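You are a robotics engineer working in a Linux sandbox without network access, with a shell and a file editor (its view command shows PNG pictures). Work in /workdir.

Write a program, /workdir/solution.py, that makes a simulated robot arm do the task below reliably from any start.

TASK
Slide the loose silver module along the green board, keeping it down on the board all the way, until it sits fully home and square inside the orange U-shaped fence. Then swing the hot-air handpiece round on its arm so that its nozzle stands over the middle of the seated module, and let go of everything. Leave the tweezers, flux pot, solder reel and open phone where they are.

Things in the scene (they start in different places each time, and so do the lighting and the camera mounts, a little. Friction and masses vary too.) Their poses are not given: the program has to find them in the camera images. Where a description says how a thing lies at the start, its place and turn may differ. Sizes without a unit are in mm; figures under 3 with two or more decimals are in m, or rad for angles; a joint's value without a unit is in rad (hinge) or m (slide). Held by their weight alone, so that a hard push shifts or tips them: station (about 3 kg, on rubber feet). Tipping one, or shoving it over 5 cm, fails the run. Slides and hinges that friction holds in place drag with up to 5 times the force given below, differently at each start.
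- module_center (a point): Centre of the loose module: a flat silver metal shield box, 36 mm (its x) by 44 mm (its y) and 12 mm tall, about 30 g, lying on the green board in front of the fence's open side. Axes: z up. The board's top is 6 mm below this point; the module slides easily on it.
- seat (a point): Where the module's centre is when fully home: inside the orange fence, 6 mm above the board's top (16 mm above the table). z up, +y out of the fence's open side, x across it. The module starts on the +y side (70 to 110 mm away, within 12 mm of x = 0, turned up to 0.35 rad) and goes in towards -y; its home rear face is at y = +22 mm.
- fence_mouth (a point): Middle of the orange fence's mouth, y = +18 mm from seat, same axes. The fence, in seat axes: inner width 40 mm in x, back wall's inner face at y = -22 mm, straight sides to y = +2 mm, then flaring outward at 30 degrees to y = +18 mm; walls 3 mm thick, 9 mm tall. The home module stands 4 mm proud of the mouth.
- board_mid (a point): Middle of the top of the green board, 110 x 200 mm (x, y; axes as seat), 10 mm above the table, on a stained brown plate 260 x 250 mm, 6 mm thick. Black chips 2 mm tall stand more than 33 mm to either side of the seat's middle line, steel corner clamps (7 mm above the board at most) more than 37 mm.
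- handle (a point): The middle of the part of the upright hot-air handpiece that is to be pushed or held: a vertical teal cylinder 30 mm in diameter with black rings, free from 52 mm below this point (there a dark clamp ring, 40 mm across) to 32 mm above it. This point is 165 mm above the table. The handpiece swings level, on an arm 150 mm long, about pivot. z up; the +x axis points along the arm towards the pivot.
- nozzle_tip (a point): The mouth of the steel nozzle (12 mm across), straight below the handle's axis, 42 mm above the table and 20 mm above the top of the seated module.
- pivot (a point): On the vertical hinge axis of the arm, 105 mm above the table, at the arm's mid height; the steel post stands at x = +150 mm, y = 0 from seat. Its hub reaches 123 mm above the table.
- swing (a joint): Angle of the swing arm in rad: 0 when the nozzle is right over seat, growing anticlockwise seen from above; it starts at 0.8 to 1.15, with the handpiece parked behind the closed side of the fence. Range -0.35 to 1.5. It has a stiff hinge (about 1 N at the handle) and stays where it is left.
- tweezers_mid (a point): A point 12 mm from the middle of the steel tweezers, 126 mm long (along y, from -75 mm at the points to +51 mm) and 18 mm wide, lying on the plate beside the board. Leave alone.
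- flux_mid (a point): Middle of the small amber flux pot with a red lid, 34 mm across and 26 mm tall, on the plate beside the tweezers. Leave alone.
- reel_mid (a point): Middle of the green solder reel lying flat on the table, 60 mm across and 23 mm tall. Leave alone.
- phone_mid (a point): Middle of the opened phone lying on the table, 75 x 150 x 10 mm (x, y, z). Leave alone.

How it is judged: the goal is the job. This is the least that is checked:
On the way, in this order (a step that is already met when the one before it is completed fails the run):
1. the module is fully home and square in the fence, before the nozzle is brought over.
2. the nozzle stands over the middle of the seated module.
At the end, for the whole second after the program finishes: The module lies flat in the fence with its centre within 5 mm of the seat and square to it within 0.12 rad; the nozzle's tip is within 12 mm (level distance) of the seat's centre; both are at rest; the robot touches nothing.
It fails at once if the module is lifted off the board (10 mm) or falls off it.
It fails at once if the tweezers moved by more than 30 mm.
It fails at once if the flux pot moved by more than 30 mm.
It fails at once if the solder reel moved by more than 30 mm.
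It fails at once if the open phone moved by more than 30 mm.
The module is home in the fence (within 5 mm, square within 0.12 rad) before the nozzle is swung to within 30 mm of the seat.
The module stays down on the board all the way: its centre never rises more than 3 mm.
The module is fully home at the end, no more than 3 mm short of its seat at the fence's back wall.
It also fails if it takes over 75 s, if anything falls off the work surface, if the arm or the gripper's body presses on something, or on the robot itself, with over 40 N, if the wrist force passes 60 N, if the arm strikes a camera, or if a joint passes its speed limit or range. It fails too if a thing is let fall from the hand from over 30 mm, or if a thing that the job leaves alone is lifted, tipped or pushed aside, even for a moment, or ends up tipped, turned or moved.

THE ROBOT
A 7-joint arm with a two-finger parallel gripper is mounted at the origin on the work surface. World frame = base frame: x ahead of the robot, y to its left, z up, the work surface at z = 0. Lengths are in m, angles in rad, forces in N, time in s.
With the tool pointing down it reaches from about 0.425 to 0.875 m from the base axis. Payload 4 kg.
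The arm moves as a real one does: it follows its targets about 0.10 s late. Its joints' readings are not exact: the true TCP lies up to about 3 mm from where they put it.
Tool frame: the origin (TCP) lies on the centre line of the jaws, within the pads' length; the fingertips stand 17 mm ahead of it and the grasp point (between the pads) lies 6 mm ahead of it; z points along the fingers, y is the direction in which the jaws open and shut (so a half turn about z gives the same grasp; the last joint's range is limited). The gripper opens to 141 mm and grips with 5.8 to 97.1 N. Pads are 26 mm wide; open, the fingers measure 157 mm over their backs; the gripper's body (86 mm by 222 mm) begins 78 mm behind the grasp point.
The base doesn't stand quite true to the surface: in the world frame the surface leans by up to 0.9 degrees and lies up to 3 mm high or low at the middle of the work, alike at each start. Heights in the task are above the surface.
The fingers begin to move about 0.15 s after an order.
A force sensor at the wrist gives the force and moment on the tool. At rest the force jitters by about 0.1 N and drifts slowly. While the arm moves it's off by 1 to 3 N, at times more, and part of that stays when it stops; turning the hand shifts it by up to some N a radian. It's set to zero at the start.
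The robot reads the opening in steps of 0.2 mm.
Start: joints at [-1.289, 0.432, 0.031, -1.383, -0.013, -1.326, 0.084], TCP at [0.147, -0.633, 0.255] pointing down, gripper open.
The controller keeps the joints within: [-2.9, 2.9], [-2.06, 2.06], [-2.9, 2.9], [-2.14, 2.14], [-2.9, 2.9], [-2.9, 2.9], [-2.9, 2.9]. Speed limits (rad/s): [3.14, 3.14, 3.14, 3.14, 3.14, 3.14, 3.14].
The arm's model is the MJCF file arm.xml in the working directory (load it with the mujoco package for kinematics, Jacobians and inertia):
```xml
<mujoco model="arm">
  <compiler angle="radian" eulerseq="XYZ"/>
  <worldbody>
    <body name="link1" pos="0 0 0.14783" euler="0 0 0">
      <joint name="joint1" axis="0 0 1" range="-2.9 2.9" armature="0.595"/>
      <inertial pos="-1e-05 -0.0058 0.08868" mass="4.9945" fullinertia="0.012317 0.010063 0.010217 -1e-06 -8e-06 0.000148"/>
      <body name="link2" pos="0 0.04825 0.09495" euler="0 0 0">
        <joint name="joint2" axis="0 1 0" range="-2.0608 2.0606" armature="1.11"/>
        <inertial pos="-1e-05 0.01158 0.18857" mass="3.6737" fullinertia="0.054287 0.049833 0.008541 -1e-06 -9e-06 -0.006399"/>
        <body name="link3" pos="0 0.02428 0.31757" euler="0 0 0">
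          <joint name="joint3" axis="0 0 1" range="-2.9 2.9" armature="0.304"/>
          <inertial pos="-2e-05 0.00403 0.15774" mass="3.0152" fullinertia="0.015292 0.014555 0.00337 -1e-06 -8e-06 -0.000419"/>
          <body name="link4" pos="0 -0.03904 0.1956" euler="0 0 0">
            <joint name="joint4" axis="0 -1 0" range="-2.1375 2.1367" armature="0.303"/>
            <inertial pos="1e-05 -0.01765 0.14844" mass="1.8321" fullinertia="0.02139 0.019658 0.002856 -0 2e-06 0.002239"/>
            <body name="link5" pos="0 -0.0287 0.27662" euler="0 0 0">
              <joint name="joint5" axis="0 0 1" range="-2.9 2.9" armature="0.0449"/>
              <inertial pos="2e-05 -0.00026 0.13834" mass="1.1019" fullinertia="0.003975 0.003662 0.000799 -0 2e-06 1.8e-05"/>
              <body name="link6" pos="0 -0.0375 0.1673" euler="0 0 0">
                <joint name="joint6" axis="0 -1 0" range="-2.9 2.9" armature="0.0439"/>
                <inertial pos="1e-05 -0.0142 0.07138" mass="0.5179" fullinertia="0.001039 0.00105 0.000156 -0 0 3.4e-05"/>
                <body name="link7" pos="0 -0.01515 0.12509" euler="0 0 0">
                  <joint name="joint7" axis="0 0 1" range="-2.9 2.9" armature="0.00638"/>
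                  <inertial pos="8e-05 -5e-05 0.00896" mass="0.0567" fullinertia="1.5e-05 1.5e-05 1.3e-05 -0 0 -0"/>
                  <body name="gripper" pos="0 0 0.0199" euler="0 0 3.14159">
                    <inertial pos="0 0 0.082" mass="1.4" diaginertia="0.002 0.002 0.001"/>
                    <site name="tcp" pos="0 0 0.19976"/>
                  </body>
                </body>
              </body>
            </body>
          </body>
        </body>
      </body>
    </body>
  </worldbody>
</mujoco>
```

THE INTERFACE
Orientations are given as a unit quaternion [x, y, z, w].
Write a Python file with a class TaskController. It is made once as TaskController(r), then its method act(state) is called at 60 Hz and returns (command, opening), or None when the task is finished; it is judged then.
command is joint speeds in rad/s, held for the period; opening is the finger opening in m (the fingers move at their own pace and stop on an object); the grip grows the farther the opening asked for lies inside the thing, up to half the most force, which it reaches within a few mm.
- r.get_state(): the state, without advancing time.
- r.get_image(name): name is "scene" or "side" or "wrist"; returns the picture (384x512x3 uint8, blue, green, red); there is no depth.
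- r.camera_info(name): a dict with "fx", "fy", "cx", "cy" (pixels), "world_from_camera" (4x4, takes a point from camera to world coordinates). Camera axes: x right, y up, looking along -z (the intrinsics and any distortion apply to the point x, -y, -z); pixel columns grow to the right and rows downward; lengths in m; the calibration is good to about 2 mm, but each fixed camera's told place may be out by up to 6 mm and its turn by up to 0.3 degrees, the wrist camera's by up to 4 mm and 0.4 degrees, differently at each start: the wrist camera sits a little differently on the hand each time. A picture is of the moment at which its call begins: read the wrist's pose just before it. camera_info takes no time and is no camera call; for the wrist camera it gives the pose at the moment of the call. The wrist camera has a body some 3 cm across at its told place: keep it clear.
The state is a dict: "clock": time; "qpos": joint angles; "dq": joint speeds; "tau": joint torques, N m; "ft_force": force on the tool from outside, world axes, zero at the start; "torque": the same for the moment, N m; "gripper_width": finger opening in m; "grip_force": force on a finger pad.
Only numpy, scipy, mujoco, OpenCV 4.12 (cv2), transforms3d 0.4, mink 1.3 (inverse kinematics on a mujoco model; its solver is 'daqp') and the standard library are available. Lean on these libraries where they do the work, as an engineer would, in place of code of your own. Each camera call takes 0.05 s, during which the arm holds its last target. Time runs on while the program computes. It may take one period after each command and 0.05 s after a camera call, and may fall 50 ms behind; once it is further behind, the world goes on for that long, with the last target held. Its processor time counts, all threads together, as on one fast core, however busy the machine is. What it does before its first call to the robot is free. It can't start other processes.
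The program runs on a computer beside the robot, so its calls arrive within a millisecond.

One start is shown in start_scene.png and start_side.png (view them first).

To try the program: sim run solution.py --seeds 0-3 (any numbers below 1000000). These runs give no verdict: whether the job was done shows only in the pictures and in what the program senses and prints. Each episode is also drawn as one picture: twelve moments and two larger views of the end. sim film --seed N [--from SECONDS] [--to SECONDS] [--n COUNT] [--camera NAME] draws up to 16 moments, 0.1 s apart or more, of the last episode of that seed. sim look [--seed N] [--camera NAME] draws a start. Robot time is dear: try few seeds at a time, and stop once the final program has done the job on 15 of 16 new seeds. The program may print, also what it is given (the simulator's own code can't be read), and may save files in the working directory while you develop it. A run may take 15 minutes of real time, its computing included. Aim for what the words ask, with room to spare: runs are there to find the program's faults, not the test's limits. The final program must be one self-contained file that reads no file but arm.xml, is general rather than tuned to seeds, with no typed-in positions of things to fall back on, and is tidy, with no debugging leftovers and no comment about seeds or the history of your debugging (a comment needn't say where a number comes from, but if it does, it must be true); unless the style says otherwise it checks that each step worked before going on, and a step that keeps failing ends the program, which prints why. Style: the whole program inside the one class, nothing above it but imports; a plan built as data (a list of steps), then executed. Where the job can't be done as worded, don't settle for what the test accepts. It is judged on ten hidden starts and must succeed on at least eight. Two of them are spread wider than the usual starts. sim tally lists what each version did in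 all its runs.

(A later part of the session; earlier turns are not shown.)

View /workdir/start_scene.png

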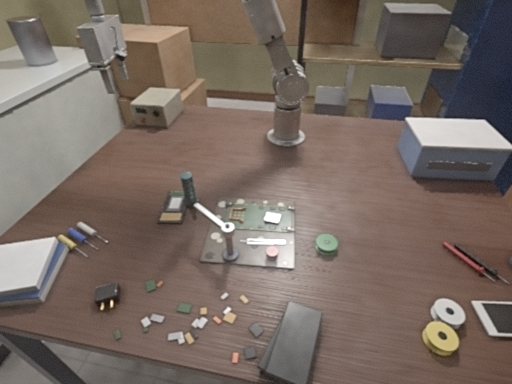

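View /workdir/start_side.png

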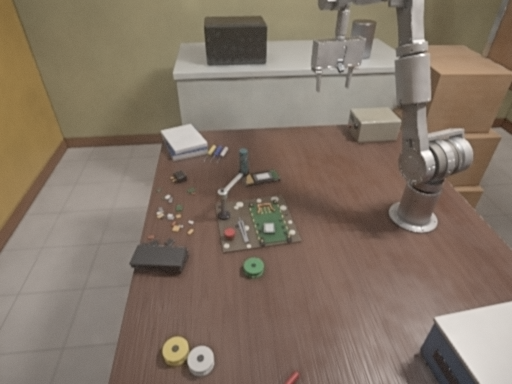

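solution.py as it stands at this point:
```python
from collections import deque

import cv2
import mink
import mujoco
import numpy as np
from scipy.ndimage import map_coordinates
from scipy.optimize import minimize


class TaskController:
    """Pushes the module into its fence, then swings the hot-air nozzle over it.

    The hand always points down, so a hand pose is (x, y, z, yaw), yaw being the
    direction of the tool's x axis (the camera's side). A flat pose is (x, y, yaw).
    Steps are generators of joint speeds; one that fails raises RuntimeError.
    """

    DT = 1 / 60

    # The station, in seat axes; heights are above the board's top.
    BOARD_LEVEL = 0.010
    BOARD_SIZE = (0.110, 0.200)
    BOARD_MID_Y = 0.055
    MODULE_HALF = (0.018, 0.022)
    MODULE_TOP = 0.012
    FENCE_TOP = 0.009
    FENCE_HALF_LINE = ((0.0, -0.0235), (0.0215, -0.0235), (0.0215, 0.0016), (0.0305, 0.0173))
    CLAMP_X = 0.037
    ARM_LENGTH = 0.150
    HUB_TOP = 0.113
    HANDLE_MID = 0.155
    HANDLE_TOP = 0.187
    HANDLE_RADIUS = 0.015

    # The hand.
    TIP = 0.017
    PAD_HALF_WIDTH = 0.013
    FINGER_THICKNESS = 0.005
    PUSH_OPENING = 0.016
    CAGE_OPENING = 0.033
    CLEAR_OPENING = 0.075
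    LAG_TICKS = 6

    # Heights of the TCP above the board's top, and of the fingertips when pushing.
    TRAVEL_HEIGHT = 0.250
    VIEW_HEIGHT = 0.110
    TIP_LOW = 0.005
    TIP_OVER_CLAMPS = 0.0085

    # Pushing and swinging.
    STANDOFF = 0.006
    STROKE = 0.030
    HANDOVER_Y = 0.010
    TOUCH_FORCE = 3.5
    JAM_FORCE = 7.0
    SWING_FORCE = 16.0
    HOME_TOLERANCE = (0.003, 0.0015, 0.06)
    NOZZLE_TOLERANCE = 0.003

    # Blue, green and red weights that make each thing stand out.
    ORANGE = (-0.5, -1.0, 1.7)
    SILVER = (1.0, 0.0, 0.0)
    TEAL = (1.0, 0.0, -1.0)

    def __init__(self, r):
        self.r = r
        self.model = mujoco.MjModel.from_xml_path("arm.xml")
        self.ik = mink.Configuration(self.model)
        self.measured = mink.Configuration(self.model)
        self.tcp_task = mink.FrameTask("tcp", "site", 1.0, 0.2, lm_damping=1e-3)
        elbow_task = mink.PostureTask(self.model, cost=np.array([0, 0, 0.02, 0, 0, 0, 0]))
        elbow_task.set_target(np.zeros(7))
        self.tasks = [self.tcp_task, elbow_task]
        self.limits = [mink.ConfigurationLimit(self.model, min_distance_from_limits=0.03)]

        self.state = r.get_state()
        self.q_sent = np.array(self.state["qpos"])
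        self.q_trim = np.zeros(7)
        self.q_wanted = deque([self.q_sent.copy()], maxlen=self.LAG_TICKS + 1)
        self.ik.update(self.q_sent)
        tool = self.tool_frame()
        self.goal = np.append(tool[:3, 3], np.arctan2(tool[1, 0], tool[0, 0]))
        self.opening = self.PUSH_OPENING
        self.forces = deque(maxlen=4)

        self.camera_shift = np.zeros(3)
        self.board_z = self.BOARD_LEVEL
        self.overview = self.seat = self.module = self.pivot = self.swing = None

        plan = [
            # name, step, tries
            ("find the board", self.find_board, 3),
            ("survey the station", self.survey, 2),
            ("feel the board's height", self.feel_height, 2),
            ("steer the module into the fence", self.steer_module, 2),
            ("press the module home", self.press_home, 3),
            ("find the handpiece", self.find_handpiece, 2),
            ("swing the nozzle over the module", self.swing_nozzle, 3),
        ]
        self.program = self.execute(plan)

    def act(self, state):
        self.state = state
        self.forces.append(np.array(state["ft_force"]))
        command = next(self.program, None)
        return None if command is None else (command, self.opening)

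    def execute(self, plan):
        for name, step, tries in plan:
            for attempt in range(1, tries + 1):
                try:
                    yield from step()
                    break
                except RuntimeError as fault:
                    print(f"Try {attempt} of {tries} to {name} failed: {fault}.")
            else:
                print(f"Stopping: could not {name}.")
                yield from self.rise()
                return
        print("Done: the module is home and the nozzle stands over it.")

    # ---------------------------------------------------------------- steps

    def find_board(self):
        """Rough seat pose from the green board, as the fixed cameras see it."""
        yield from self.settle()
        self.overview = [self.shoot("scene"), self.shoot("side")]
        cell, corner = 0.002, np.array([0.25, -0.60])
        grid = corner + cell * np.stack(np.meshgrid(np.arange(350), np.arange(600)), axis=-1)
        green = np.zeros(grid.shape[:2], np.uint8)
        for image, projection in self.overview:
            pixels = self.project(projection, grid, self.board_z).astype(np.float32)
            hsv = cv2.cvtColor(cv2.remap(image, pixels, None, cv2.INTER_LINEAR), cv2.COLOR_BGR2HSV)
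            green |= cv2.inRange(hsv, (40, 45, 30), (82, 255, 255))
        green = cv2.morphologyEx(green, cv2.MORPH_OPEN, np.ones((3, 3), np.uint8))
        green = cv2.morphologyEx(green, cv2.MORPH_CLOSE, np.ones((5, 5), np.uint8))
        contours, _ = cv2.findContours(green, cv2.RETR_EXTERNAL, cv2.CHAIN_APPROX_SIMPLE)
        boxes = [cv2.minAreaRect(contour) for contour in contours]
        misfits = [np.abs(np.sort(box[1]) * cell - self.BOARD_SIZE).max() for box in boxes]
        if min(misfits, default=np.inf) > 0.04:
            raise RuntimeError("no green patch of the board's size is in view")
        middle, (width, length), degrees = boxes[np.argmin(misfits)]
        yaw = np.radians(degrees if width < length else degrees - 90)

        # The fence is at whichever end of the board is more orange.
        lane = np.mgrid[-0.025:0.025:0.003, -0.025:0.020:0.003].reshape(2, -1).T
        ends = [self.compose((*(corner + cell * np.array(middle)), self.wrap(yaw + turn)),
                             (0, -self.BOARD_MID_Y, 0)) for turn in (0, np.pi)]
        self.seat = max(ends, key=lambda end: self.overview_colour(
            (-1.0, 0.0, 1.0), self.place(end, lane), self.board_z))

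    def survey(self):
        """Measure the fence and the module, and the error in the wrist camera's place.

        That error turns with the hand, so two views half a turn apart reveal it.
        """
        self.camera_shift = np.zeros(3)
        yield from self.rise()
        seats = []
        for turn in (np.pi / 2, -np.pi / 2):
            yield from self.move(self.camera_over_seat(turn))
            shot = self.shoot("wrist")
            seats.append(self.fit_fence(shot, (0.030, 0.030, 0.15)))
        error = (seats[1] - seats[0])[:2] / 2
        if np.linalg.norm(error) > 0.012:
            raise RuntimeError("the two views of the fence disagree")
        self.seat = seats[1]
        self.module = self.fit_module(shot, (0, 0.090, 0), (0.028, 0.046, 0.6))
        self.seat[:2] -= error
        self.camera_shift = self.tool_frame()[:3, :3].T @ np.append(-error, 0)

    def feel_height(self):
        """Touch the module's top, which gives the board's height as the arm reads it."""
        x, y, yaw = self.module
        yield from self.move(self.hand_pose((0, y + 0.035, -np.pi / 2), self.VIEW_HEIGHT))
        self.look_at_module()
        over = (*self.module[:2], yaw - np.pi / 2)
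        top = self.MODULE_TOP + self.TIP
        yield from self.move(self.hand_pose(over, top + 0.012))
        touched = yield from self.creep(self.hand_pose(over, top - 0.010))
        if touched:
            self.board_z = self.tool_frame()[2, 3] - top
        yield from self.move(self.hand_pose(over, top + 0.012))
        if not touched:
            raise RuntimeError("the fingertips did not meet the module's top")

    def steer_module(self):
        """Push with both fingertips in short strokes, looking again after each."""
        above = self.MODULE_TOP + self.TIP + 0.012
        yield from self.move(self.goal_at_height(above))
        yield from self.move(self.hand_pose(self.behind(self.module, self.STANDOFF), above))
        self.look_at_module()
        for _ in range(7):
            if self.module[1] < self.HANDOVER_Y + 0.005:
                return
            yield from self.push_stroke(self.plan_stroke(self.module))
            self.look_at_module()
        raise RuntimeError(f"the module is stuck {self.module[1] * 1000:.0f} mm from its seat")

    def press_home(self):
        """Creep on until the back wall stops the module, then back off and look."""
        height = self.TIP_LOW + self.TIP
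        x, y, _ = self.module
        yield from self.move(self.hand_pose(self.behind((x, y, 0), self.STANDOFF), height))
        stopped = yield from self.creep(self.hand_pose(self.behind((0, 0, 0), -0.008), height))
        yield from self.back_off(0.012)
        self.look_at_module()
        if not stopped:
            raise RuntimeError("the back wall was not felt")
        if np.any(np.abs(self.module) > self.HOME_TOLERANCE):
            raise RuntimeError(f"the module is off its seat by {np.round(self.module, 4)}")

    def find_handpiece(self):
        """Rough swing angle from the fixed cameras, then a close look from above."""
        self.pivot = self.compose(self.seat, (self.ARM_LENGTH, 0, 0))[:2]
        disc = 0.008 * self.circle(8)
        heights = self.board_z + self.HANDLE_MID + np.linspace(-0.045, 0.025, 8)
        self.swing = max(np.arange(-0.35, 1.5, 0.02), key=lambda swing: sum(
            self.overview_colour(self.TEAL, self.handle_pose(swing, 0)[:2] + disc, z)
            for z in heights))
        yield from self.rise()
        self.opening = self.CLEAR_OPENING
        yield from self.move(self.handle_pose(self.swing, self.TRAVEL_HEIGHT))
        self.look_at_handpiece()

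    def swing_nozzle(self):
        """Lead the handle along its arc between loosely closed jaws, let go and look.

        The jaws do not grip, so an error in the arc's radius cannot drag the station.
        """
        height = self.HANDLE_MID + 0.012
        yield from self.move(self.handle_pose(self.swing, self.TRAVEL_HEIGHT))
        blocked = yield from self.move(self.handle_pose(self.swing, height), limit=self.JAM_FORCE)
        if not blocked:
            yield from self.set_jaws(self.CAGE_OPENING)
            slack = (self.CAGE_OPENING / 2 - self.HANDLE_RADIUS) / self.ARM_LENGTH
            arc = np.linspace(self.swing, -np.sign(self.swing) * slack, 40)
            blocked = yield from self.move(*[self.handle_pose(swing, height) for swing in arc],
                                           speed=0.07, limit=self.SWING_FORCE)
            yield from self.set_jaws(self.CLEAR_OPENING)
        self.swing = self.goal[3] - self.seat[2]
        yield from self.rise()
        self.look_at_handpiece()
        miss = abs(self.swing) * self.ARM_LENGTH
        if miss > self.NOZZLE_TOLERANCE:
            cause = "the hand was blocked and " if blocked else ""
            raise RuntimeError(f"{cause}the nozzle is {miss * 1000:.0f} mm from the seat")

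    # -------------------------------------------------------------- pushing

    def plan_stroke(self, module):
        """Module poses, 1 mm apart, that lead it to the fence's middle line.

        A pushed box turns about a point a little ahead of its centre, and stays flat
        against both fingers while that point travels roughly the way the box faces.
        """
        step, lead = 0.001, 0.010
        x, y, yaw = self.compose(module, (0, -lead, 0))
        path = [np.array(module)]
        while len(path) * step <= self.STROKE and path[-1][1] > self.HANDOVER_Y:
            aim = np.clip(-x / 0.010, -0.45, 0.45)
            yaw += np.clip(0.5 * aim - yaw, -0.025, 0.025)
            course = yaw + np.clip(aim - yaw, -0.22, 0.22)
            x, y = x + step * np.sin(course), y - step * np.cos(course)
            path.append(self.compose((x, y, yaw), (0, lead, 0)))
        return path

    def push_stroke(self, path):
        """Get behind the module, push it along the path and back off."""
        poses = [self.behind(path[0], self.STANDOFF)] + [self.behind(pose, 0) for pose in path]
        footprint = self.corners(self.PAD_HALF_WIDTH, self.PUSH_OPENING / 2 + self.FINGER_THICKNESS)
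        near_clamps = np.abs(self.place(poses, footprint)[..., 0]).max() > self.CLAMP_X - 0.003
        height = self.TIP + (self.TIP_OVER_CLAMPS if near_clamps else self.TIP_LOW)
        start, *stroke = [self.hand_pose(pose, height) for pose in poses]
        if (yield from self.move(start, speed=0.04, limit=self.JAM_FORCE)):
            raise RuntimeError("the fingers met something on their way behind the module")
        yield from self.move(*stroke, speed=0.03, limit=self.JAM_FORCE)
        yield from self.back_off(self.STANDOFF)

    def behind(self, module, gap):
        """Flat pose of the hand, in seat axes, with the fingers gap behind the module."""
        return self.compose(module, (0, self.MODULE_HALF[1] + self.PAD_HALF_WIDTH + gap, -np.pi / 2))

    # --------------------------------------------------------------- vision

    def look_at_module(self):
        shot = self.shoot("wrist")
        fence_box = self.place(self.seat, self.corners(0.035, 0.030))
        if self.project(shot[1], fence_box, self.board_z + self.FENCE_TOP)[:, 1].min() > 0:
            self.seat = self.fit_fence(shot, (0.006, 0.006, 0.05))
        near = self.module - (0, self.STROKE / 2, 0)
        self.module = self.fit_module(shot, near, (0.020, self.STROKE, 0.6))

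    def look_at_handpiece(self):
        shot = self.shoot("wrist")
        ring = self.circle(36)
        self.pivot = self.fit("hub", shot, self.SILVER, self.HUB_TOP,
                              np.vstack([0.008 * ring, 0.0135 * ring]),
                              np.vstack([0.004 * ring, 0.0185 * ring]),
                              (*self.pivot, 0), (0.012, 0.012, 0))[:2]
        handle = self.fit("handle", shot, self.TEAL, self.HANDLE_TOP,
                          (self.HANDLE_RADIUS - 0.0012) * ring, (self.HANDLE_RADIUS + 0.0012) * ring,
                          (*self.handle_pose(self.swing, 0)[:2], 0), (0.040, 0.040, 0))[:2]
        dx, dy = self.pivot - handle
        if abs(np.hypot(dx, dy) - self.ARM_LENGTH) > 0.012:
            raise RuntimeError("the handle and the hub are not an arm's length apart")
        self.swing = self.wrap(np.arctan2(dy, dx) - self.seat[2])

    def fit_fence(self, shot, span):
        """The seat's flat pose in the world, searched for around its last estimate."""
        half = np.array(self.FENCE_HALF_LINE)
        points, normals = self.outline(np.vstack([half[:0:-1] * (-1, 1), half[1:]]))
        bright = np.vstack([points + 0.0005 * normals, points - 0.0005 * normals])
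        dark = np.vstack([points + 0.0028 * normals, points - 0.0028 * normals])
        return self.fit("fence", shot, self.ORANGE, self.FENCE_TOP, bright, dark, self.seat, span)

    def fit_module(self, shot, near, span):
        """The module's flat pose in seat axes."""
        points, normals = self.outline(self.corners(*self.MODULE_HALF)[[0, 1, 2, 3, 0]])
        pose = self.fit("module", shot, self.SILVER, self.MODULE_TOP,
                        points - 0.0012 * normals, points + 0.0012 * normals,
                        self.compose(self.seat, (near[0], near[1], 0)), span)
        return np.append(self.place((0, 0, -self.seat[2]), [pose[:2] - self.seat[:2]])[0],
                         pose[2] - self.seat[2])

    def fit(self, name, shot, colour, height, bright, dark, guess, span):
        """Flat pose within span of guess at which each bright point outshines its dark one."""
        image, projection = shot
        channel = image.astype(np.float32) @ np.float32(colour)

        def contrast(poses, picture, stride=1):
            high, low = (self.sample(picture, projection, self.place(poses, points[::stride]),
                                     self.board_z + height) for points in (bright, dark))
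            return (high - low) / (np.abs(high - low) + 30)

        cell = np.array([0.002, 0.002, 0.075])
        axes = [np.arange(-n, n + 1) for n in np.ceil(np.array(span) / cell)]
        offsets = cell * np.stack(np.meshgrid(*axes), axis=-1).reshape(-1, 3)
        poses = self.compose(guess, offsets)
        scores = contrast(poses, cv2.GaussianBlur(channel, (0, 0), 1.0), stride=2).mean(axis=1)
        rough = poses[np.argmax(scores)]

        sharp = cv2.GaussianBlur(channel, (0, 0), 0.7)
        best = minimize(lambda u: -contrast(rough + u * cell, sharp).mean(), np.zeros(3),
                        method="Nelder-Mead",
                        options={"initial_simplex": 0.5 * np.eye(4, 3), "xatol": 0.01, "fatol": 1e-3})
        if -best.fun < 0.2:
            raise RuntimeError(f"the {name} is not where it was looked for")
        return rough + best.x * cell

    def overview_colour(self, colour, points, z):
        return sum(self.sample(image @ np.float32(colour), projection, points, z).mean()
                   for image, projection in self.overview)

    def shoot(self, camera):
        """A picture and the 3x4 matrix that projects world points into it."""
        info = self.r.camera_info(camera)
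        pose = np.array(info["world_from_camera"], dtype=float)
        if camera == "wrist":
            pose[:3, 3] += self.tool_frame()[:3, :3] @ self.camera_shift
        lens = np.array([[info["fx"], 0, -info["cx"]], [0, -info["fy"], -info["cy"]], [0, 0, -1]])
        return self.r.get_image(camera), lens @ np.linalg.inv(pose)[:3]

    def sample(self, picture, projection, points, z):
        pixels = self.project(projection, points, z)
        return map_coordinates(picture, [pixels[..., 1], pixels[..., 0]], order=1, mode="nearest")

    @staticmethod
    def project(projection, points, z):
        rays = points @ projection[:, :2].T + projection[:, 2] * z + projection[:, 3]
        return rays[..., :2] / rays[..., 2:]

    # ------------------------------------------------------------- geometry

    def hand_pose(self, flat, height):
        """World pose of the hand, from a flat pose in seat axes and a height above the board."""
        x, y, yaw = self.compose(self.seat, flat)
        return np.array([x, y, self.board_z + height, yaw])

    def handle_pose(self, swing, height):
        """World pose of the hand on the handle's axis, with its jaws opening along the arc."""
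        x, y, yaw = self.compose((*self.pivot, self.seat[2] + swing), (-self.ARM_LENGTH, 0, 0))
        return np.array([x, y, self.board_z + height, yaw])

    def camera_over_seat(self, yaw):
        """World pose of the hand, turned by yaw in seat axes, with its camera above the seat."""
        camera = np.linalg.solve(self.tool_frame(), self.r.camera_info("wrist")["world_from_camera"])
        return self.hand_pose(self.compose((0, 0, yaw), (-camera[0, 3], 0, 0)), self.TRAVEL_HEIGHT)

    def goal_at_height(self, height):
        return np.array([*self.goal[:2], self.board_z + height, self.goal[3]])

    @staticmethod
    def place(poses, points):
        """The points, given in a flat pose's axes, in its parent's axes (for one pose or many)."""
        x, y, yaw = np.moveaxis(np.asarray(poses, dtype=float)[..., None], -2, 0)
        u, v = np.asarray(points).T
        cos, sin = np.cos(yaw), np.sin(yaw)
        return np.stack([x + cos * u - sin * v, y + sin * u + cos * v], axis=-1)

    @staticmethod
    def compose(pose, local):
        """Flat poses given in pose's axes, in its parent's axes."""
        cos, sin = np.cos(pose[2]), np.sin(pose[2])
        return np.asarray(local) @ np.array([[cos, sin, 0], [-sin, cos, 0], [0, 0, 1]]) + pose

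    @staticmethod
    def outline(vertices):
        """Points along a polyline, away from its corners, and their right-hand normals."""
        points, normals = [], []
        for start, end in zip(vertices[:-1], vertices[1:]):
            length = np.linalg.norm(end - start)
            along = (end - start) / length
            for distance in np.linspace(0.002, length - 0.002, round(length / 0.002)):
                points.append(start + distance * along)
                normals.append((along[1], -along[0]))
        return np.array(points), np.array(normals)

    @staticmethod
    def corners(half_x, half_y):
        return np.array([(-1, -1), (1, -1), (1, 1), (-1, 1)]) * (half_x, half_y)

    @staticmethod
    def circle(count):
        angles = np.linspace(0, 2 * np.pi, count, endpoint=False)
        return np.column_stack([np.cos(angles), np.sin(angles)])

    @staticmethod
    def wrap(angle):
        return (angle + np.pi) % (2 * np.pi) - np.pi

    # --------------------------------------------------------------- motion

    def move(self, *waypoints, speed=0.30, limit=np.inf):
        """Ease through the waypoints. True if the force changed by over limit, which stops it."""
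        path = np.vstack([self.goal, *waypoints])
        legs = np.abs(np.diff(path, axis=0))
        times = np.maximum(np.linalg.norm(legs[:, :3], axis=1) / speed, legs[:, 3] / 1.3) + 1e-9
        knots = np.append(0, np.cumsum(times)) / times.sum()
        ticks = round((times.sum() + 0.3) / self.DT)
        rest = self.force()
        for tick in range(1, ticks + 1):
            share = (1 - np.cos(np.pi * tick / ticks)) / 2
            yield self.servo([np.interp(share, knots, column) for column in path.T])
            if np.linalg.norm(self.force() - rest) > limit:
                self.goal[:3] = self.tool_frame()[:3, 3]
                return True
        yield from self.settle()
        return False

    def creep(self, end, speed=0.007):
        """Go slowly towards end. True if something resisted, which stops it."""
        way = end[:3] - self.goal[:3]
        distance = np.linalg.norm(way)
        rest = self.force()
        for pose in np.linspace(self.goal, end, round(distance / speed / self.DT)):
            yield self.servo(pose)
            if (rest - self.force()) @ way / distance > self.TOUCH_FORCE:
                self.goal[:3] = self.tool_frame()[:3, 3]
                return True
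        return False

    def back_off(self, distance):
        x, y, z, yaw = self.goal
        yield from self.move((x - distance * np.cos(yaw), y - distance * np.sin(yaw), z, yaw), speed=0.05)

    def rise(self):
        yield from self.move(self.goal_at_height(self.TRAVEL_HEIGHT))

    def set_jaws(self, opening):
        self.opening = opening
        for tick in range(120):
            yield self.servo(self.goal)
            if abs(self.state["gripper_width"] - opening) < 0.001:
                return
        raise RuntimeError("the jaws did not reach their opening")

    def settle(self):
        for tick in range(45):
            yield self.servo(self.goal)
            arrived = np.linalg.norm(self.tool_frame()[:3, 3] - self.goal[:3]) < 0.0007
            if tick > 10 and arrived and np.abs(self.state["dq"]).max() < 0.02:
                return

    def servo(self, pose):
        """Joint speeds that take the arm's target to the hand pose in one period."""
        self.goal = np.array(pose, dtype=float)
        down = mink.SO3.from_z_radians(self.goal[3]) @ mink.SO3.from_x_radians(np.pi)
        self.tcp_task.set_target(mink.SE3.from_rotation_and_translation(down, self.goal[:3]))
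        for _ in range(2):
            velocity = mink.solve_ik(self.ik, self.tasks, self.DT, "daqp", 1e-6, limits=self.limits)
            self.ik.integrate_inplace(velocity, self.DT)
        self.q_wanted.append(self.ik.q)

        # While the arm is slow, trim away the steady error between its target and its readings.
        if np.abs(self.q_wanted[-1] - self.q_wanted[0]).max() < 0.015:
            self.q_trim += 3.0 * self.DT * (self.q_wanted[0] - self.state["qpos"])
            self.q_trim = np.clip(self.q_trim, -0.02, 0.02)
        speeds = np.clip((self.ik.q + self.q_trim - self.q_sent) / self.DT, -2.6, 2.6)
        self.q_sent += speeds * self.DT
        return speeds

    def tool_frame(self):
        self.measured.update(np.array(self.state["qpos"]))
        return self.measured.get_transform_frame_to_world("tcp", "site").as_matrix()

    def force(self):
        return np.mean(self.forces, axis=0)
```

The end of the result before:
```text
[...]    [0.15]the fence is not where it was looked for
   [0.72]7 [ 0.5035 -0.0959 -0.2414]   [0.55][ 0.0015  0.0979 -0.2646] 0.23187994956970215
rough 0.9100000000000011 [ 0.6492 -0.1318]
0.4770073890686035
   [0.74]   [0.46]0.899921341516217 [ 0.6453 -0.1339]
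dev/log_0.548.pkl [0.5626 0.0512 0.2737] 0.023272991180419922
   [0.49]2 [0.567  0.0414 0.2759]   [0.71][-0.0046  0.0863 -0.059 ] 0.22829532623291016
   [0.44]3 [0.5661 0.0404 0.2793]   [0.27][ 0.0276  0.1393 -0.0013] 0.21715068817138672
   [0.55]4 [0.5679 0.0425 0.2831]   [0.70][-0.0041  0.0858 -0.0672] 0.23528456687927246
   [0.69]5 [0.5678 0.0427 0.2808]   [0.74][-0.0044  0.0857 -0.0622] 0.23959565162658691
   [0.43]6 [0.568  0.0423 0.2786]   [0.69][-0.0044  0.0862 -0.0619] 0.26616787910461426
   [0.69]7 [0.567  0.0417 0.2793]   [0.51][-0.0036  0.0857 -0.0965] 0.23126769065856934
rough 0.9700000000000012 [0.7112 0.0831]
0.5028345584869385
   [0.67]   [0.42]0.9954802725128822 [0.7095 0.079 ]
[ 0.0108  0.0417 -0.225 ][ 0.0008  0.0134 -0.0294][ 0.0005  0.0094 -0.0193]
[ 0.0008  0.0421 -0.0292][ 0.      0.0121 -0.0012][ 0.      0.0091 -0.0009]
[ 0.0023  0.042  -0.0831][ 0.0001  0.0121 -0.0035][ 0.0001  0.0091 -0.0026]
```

```bash
cd /workdir; cat > dev/wrap.py <<'E'

import pickle
Base=TaskController
_min=minimize
_last=[0]
def minimize(*a,**k):
    b=_min(*a,**k);_last[0]=-b.fun;return b
class TaskController(Base):
    def __init__(s,r):
        np.set_printoptions(precision=4,suppress=True)
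        s.tr=[];s.shots=[];super().__init__(r)
    def act(s,st):
        o=super().act(st)
        s.tr.append([st['clock'],*st['ft_force'],*s.tool_frame()[:3,3],*s.goal,*st['qpos'],st['gripper_width'],st['grip_force']])
        if o is None:
            print('shift',s.camera_shift,'z %.4f'%s.board_z,'q4min %.2f'%np.array(s.tr)[:,14].min())
            import time;pickle.dump((np.array(s.tr),s.shots,s.seat,s.board_z),open('/workdir/dev/run_%.3f_%.3f.pkl'%tuple(s.seat[:2]),'wb'))
        return o
    def shoot(s,c):
        o=super().shoot(c);s.shots.append((c,s.state['clock'],*o));return o
    def fit(s,n,*a):
        o=super().fit(n,*a);s.sc=getattr(s,'sc','')+' %s %.2f'%(n[:3],_last[0])
        return o
    def look_at_module(s):
        super().look_at_module();print('%.1f'%s.state['clock'],'seat',s.seat,'mod',s.module,s.sc);s.sc=''
    def look_at_handpiece(s):
        a=s.swing;super().look_at_handpiece();print('%.1f'%s.state['clock'],'swing %.3f -> %.4f'%(a,s.swing),'pivot',s.place((0,0,-s.seat[2]),[s.pivot-s.seat[:2]])[0],s.sc);s.sc=''
    def creep(s,e):
        o=yield from super().creep(e);print('%.1f'%s.state['clock'],'creep',o,s.place((0,0,-s.seat[2]),[s.goal[:2]-s.seat[:2]])[0],'%.4f'%s.goal[2]);return o
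    def move(s,*a,**k):
        o=yield from super().move(*a,**k)
        if o:print('%.1f'%s.state['clock'],'BLOCKED')
        return o
E
cat solution.py dev/wrap.py > dev/t.py; sim run dev/t.py --seeds 0-1
```

```text
seed 0: ran (49.79 s, 0.49 s of it while the program computed)
  peaks (forces smoothed over 0.04 s; joint_speed as a share of its limit): {'wrist_N': 6.55, 'joint_speed': 0.65}
  printed:
    9.2 seat [ 0.4671  0.039  -0.2803] mod [0.0076 0.1059 0.1616]  fen 0.53 fen 0.56 mod 0.73 fen 0.70 mod 0.78
    12.6 creep True [0.0079 0.1056] 0.0373
    16.0 seat [ 0.4671  0.039  -0.2803] mod [0.0078 0.1055 0.1675]  mod 0.75
    20.8 seat [ 0.4663  0.0389 -0.279 ] mod [ 0.0032  0.0765 -0.0715]  fen 0.76 mod 0.77
    24.5 seat [ 0.4659  0.0389 -0.2785] mod [ 0.0016  0.0464 -0.0049]  fen 0.75 mod 0.77
    27.9 seat [ 0.4656  0.0391 -0.2783] mod [-0.0003  0.0159  0.0003]  fen 0.74 mod 0.78
    30.9 seat [ 0.4655  0.0391 -0.2776] mod [0.0006 0.0095 0.0013]  fen 0.73 mod 0.77
    34.4 creep True [0.0013 0.035 ] 0.0304
    35.6 seat [ 0.4655  0.0391 -0.2798] mod [0.001  0.0008 0.0123]  fen 0.70 mod 0.73
    40.4 swing 0.970 -> 0.9927 pivot [ 0.1522 -0.0023]  hub 0.77 han 0.44
    48.4 swing -0.010 -> -0.0066 pivot [ 0.1521 -0.002 ]  hub 0.77 han 0.44
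    Done: the module is home and the nozzle stands over it.
    shift [0.0024 0.001  0.    ] z 0.0083 q4min -2.06
seed 1: ran (46.17 s, 0.52 s of it while the program computed)
  peaks (forces smoothed over 0.04 s; joint_speed as a share of its limit): {'wrist_N': 6.63, 'joint_speed': 0.64}
  printed:
    8.8 seat [0.5645 0.0395 0.2805] mod [-0.0043  0.0858 -0.0606]  fen 0.50 fen 0.52 mod 0.71 fen 0.66 mod 0.75
    12.3 creep True [-0.0043  0.0857] 0.0370
    15.7 seat [0.5647 0.0392 0.2775] mod [-0.0046  0.0865 -0.0598]  fen 0.72 mod 0.70
    20.2 seat [0.5645 0.039  0.2783] mod [-0.0012  0.0566  0.0189]  fen 0.72 mod 0.72
    24.4 seat [0.5641 0.0387 0.2807] mod [0.0003 0.0259 0.011 ]  fen 0.72 mod 0.71
    27.9 seat [0.5639 0.0388 0.2796] mod [ 0.0016  0.0099 -0.0039]  fen 0.71 mod 0.72
    31.2 creep True [0.0009 0.035 ] 0.0293
    32.4 seat [0.5639 0.0388 0.2813] mod [ 0.0016  0.0003 -0.0026]  fen 0.69 mod 0.68
    37.1 swing 0.970 -> 0.9914 pivot [ 0.1504 -0.003 ]  hub 0.68 han 0.41
    44.8 swing -0.010 -> -0.0070 pivot [ 0.1502 -0.0022]  hub 0.70 han 0.41
    Done: the module is home and the nozzle stands over it.
    shift [ 0.002   0.0036 -0.    ] z 0.0080 q4min -1.90
seed 0 drawn, picture: /workdir/pics/film_6_0.png
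seed 1 drawn, picture: /workdir/pics/film_6_1.png
2 run
```

View /workdir/pics/film_6_0.png

```bash
cd /workdir; cat > dev/pl.py <<'E'
import pickle,glob,numpy as np,cv2,sys,os
fs=sorted(glob.glob('dev/run_*.pkl'),key=os.path.getmtime)[-int(sys.argv[1]):]
rows=[];ims=[]
for f in fs:
    tr,sh,seat,bz=pickle.load(open(f,'rb'))
    im=np.full((400,1536,3),255,np.uint8);X=tr[:,0]*28
    for v in range(-8,9,2):cv2.line(im,(0,120-v*12),(1536,120-v*12),(225,225,225))
    for v in range(-3,4):cv2.line(im,(0,320-v*20),(1536,320-v*20),(225,225,225))
    for t in range(0,55,5):cv2.putText(im,str(t),(t*28,12),0,.4,(0,0,0))
    for k,c in enumerate([(0,0,255),(0,160,0),(255,0,0)]):
        cv2.polylines(im,[np.int32(np.c_[X,120-tr[:,1+k]*12])],0,c)
        e=tr[6:,4+k]-tr[:-6,7+k]
        cv2.polylines(im,[np.int32(np.c_[X[6:],320-np.clip(e*1e3,-4,4)*20])],0,c)
    rows.append(im)
    ims.append(np.hstack([s[2][:290] for s in (sh[-3],sh[-2],sh[-1])]))
cv2.imwrite('dev/o.png',np.vstack(rows+ims))
E
python dev/pl.py 2
```

View /workdir/dev/o.png

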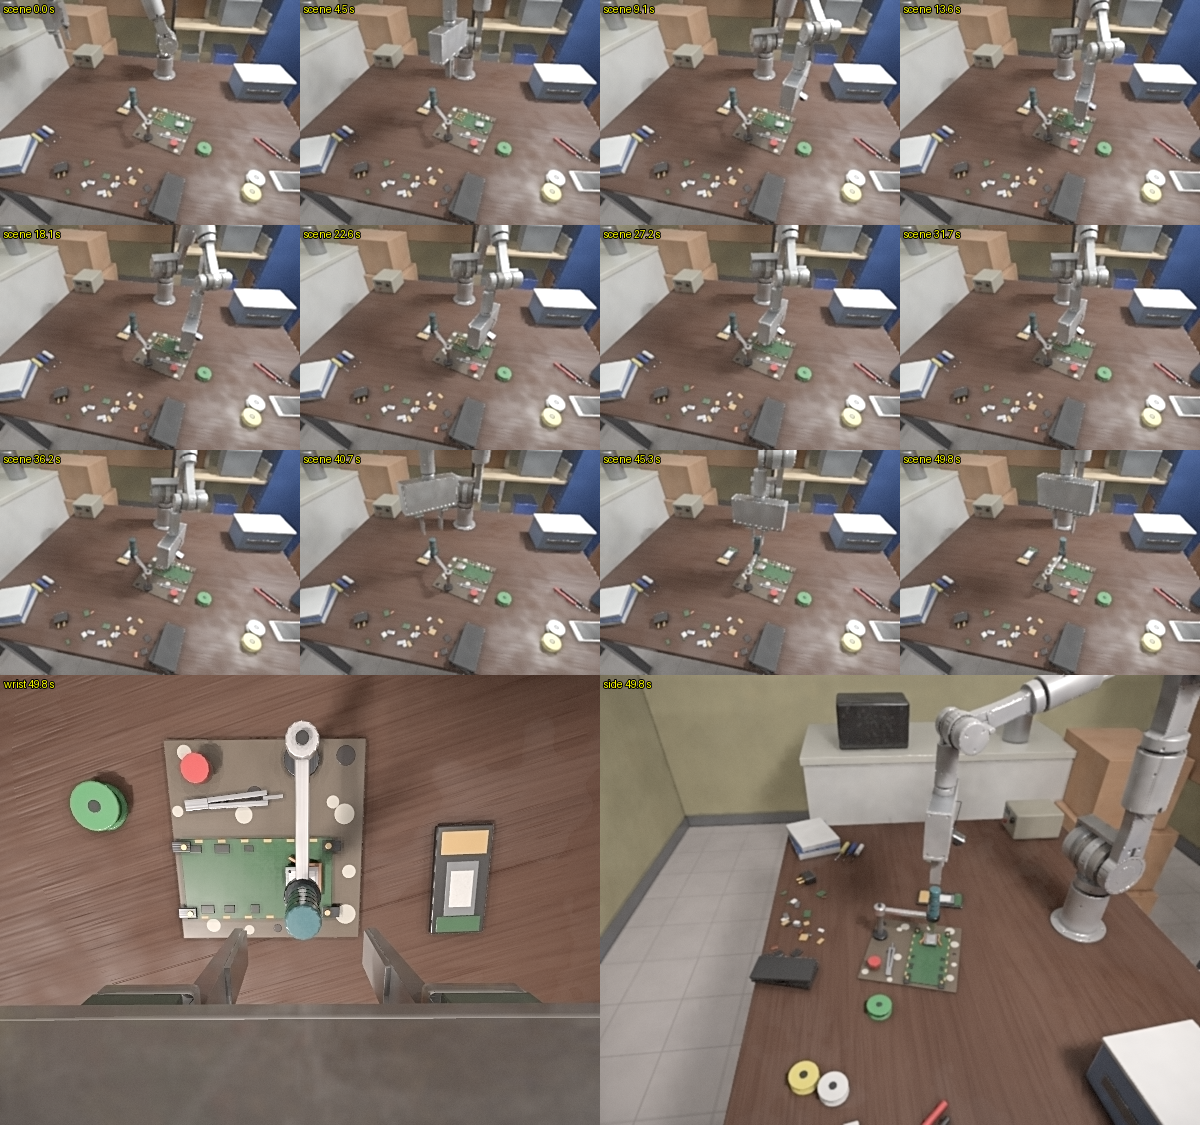

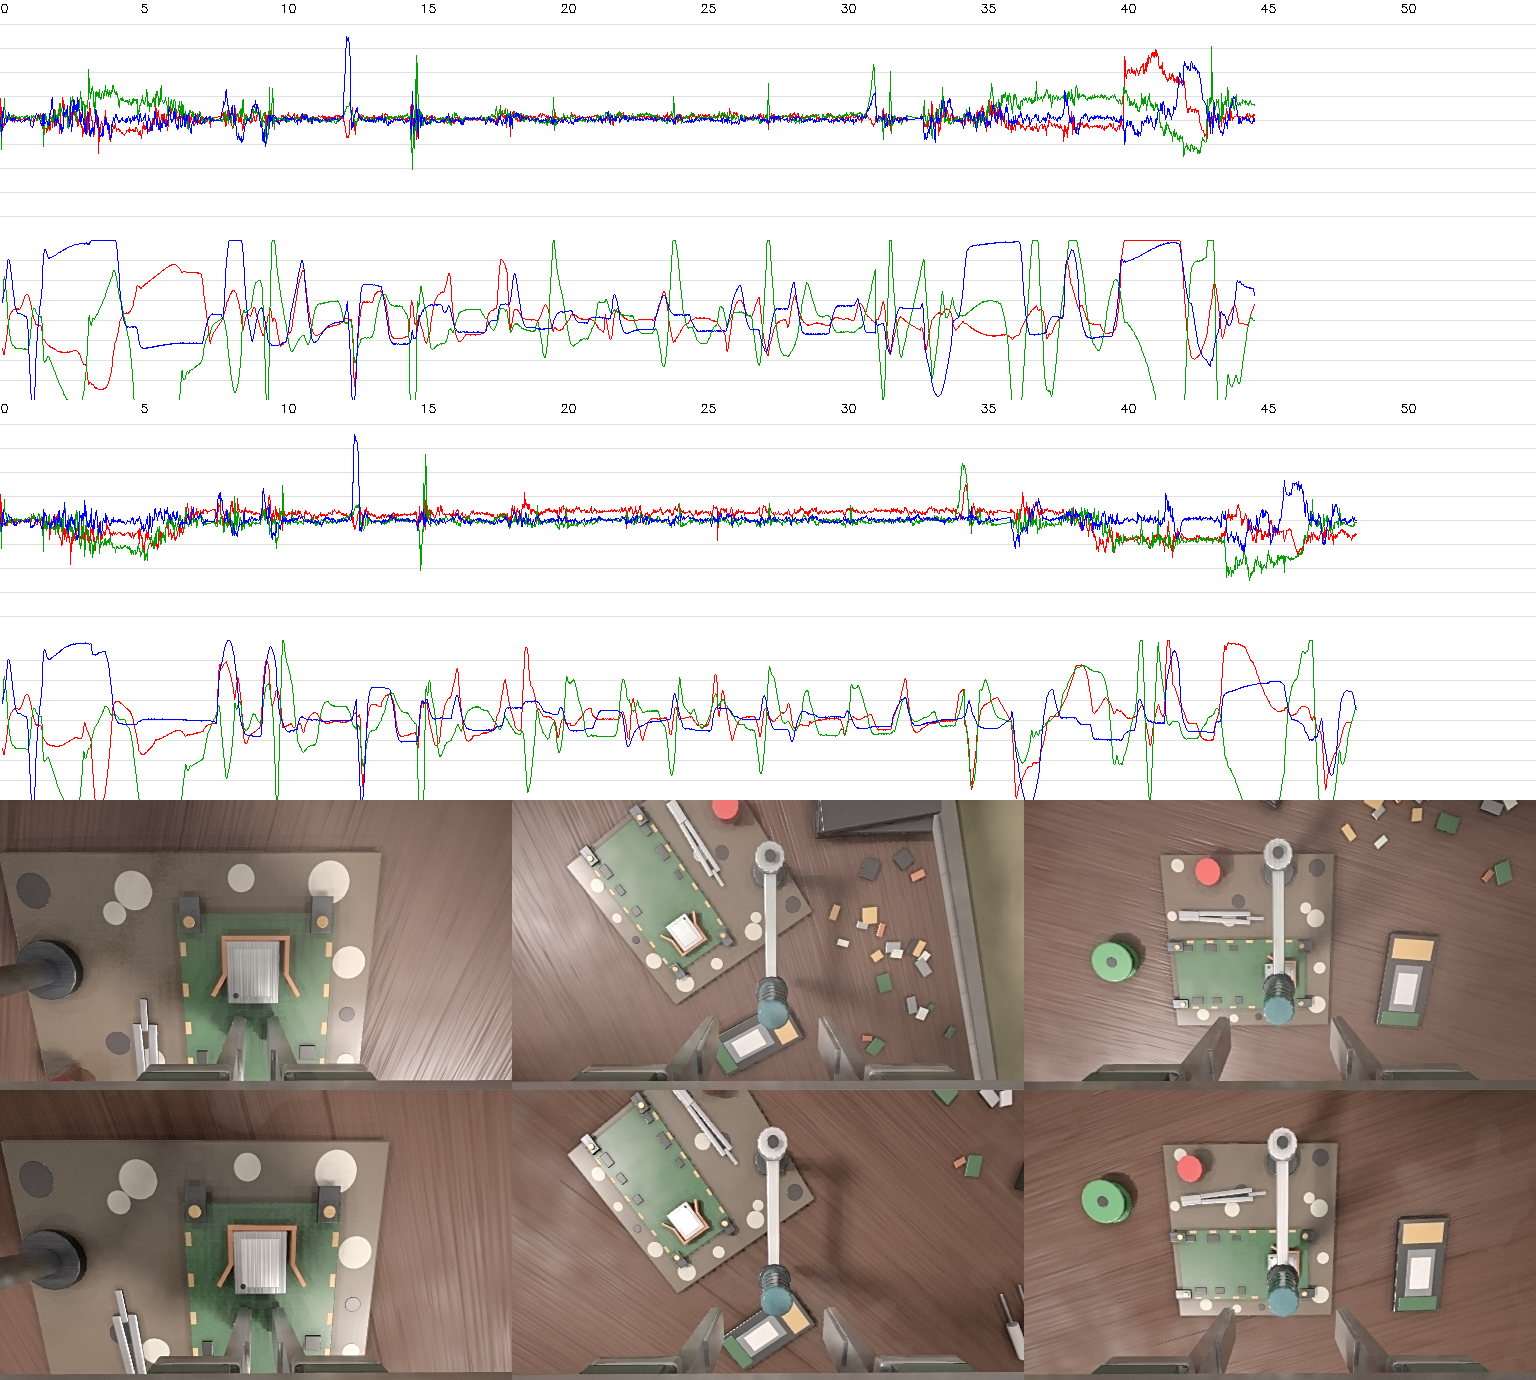

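```bash
cd /workdir; python - <<'E'
s=open('solution.py').read()
def rep(a,b):
    global s
    assert s.count(a)==1,a
    s=s.replace(a,b)
rep('"site", 1.0, 0.2, lm','"site", 1.0, 0.05, lm')
rep('[0, 0, 0.02, 0, 0, 0, 0]','[0, 0, 0.005, 0, 0, 0, 0]')
rep('''        ticks = round((times.sum() + 0.3) / self.DT)
''','''        gentle = 2.5 * np.sqrt(np.linalg.norm(legs[:, :3], axis=1).sum())
        ticks = round(max(times.sum() + 0.3, gentle) / self.DT)
''')
rep('''        # While the arm is slow, trim away the steady error between its target and its readings.
        if np.abs(self.q_wanted[-1] - self.q_wanted[0]).max() < 0.015:
            self.q_trim += 3.0 * self.DT * (self.q_wanted[0] - self.state["qpos"])
            self.q_trim = np.clip(self.q_trim, -0.02, 0.02)
''','''        # While a joint is slow, trim away the steady error between its target and its reading.
        slow = np.abs(self.q_wanted[-1] - self.q_wanted[0]) < 0.025
        error = self.q_wanted[0] - self.state["qpos"]
        self.q_trim = np.clip(self.q_trim + 3.0 * self.DT * slow * error, -0.02, 0.02)
''')
rep('''        if not blocked:
            yield from self.set_jaws(self.CAGE_OPENING)
            slack''','''        if not blocked:
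            blocked = yield from self.set_jaws(self.CAGE_OPENING)
        if not blocked:
            slack''')
rep('''            yield from self.set_jaws(self.CLEAR_OPENING)
        self.swing = self.goal''','''        if (yield from self.set_jaws(self.CLEAR_OPENING)):
            raise RuntimeError("the jaws did not open")
        self.swing = self.goal''')
rep('''        self.opening = opening
        for tick in range(120):
            yield self.servo(self.goal)
            if abs(self.state["gripper_width"] - opening) < 0.001:
                return
        raise RuntimeError("the jaws did not reach their opening")
''','''        """Take the jaws to the opening. True if something stopped them."""
        self.opening = opening
        for _ in range(120):
            yield self.servo(self.goal)
            if abs(self.state["gripper_width"] - opening) < 0.001:
                return False
        return True
''')
rep('''        x, y, yaw = self.module
        yield from self.move(self.hand_pose((0, y + 0.035, -np.pi / 2), self.VIEW_HEIGHT))
        self.look_at_module()
        over = (*self.module[:2], yaw - np.pi / 2)
''','''        viewpoint = self.behind((0, self.module[1], 0), 0)
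        yield from self.move(self.hand_pose(viewpoint, self.VIEW_HEIGHT))
        self.look_at_module()
        over = self.module - (0, 0, np.pi / 2)
''')
rep("self.HANDOVER_Y + 0.005","self.HANDOVER_Y + 0.010")
open('solution.py','w').write(s)
E
cat > dev/ik.py <<'E'
import sys,numpy as np
sys.path.insert(0,'.');import solution
np.set_printoptions(precision=3,suppress=True)
class R:
    def get_state(s):return dict(qpos=np.array([-1.289, 0.432, 0.031, -1.383, -0.013, -1.326, 0.084]),dq=np.zeros(7),ft_force=np.zeros(3),gripper_width=.1)
for seat in [(.41,0,0),(.43,.15,-.6),(.45,-.2,.6),(.7,.2,-.5)]:
    c=solution.TaskController(R());c.seat=np.array(seat);c.pivot=c.compose(seat,(.15,0,0))[:2];c.forces.append(np.zeros(3));c.LAG_TICKS=0
    print(seat)
    for p in [c.hand_pose((0,-.08,np.pi/2),.25),c.hand_pose((0,.08,-np.pi/2),.25),c.hand_pose(c.behind((0,.12,-.45),0),.022),c.hand_pose(c.behind((0,0,0),0),.022),c.handle_pose(1.25,.25),c.handle_pose(0,.167)]:
        mx=0
        for v in c.move(p): c.state['qpos']=c.q_wanted[0].copy();mx=max(mx,abs(v).max())
        T=c.tool_frame();print('  ',c.ik.q,(T[:3,3]-p[:3])*1e3,'tilt %.1f yawerr %.3f v %.2f'%(np.degrees(np.arccos(min(1,-T[2,2]))),c.wrap(np.arctan2(T[1,0],T[0,0])-p[3]),mx))
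E
python dev/ik.py
```

```text
(0.41, 0, 0)
   [-0.078 -0.005  0.    -1.923  0.    -1.223 -1.649] [-0.  0.  0.] tilt 0.0 yawerr 0.000 v 1.85
   [ 0.308 -0.005 -0.    -1.923  0.    -1.223  1.878] [-0. -0. -0.] tilt 0.0 yawerr 0.000 v 2.04
   [ 0.519  0.364 -0.085 -2.108  0.05  -0.675  2.421] [0.023 0.008 0.007] tilt 0.2 yawerr 0.000 v 0.76
   [ 0.591  0.425 -0.478 -2.108  0.309 -0.694  1.477] [0.139 0.012 0.027] tilt 1.1 yawerr -0.000 v 1.75
   [-0.181  0.213 -0.    -1.678  0.    -1.251 -1.431] [-0.  0.  0.] tilt 0.0 yawerr -0.000 v 2.04
   [ 0.117  0.058  0.    -2.067  0.    -1.017  0.117] [ 0. -0.  0.] tilt 0.0 yawerr -0.000 v 1.92
(0.43, 0.15, -0.6)
   [ 0.337 -0.052 -0.    -1.969  0.    -1.225 -0.634] [-0. -0. -0.] tilt 0.0 yawerr 0.000 v 1.85
   [ 0.519  0.194 -0.    -1.701 -0.    -1.246  2.689] [-0. -0.  0.] tilt 0.0 yawerr 0.000 v 1.92
   [ 0.839  0.665 -0.432 -1.684  0.357 -0.869  2.87 ] [ 0.012 -0.024 -0.015] tilt 0.5 yawerr 0.006 v 1.48
   [ 0.478  0.393 -0.    -2.051 -0.    -0.698  2.648] [-0.  0. -0.] tilt 0.0 yawerr -0.000 v 1.44
   [ 0.052  0.029 -0.    -1.889 -0.    -1.224 -0.598] [-0.  0.  0.] tilt 0.0 yawerr 0.000 v 2.07
   [ 0.441  0.142 -0.    -1.971  0.    -1.029  1.041] [0. 0. 0.] tilt 0.0 yawerr -0.000 v 2.04
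(0.45, -0.2, 0.6)
   [-0.408  0.269  0.    -1.605 -0.    -1.267 -2.579] [ 0.  0. -0.] tilt 0.0 yawerr -0.000 v 1.85
   [-0.207  0.012 -0.    -1.906  0.    -1.223  0.764] [0. 0. 0.] tilt 0.0 yawerr -0.000 v 1.93
   [ 0.557  0.527 -0.772 -2.108  0.55  -0.751  0.845] [ 0.24  -0.042  0.037] tilt 1.8 yawerr -0.000 v 2.60
   [-0.275  0.363  0.    -2.101 -0.    -0.678  0.696] [ 0. -0. -0.] tilt 0.0 yawerr -0.000 v 1.61
   [-0.327  0.47   0.    -1.318 -0.    -1.354 -2.177] [ 0. -0. -0.] tilt 0.0 yawerr -0.000 v 1.83
   [-0.321  0.209 -0.    -1.889  0.    -1.044 -0.921] [ 0. -0.  0.] tilt 0.0 yawerr 0.000 v 1.56
(0.7, 0.2, -0.5)
   [ 0.265  0.483 -0.    -1.298 -0.    -1.361 -0.806] [ 0. -0. -0.] tilt 0.0 yawerr -0.000 v 1.85
   [ 0.412  0.728  0.    -0.891  0.    -1.523  2.483] [-0.  0.  0.] tilt 0.0 yawerr 0.000 v 1.90
   [ 0.532  1.043 -0.221 -0.859  0.205 -1.256  2.87 ] [ 0.002 -0.017 -0.002] tilt 0.2 yawerr 0.006 v 1.07
   [ 0.375  0.8   -0.    -1.299 -0.    -1.043  2.446] [-0. -0.  0.] tilt 0.0 yawerr -0.000 v 1.47
   [ 0.102  0.582 -0.    -1.14  -0.    -1.42  -0.648] [-0.  0. -0.] tilt 0.0 yawerr -0.000 v 1.97
   [ 0.344  0.633 -0.    -1.247  0.    -1.262  0.844] [-0. -0. -0.] tilt 0.0 yawerr 0.000 v 1.85
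```

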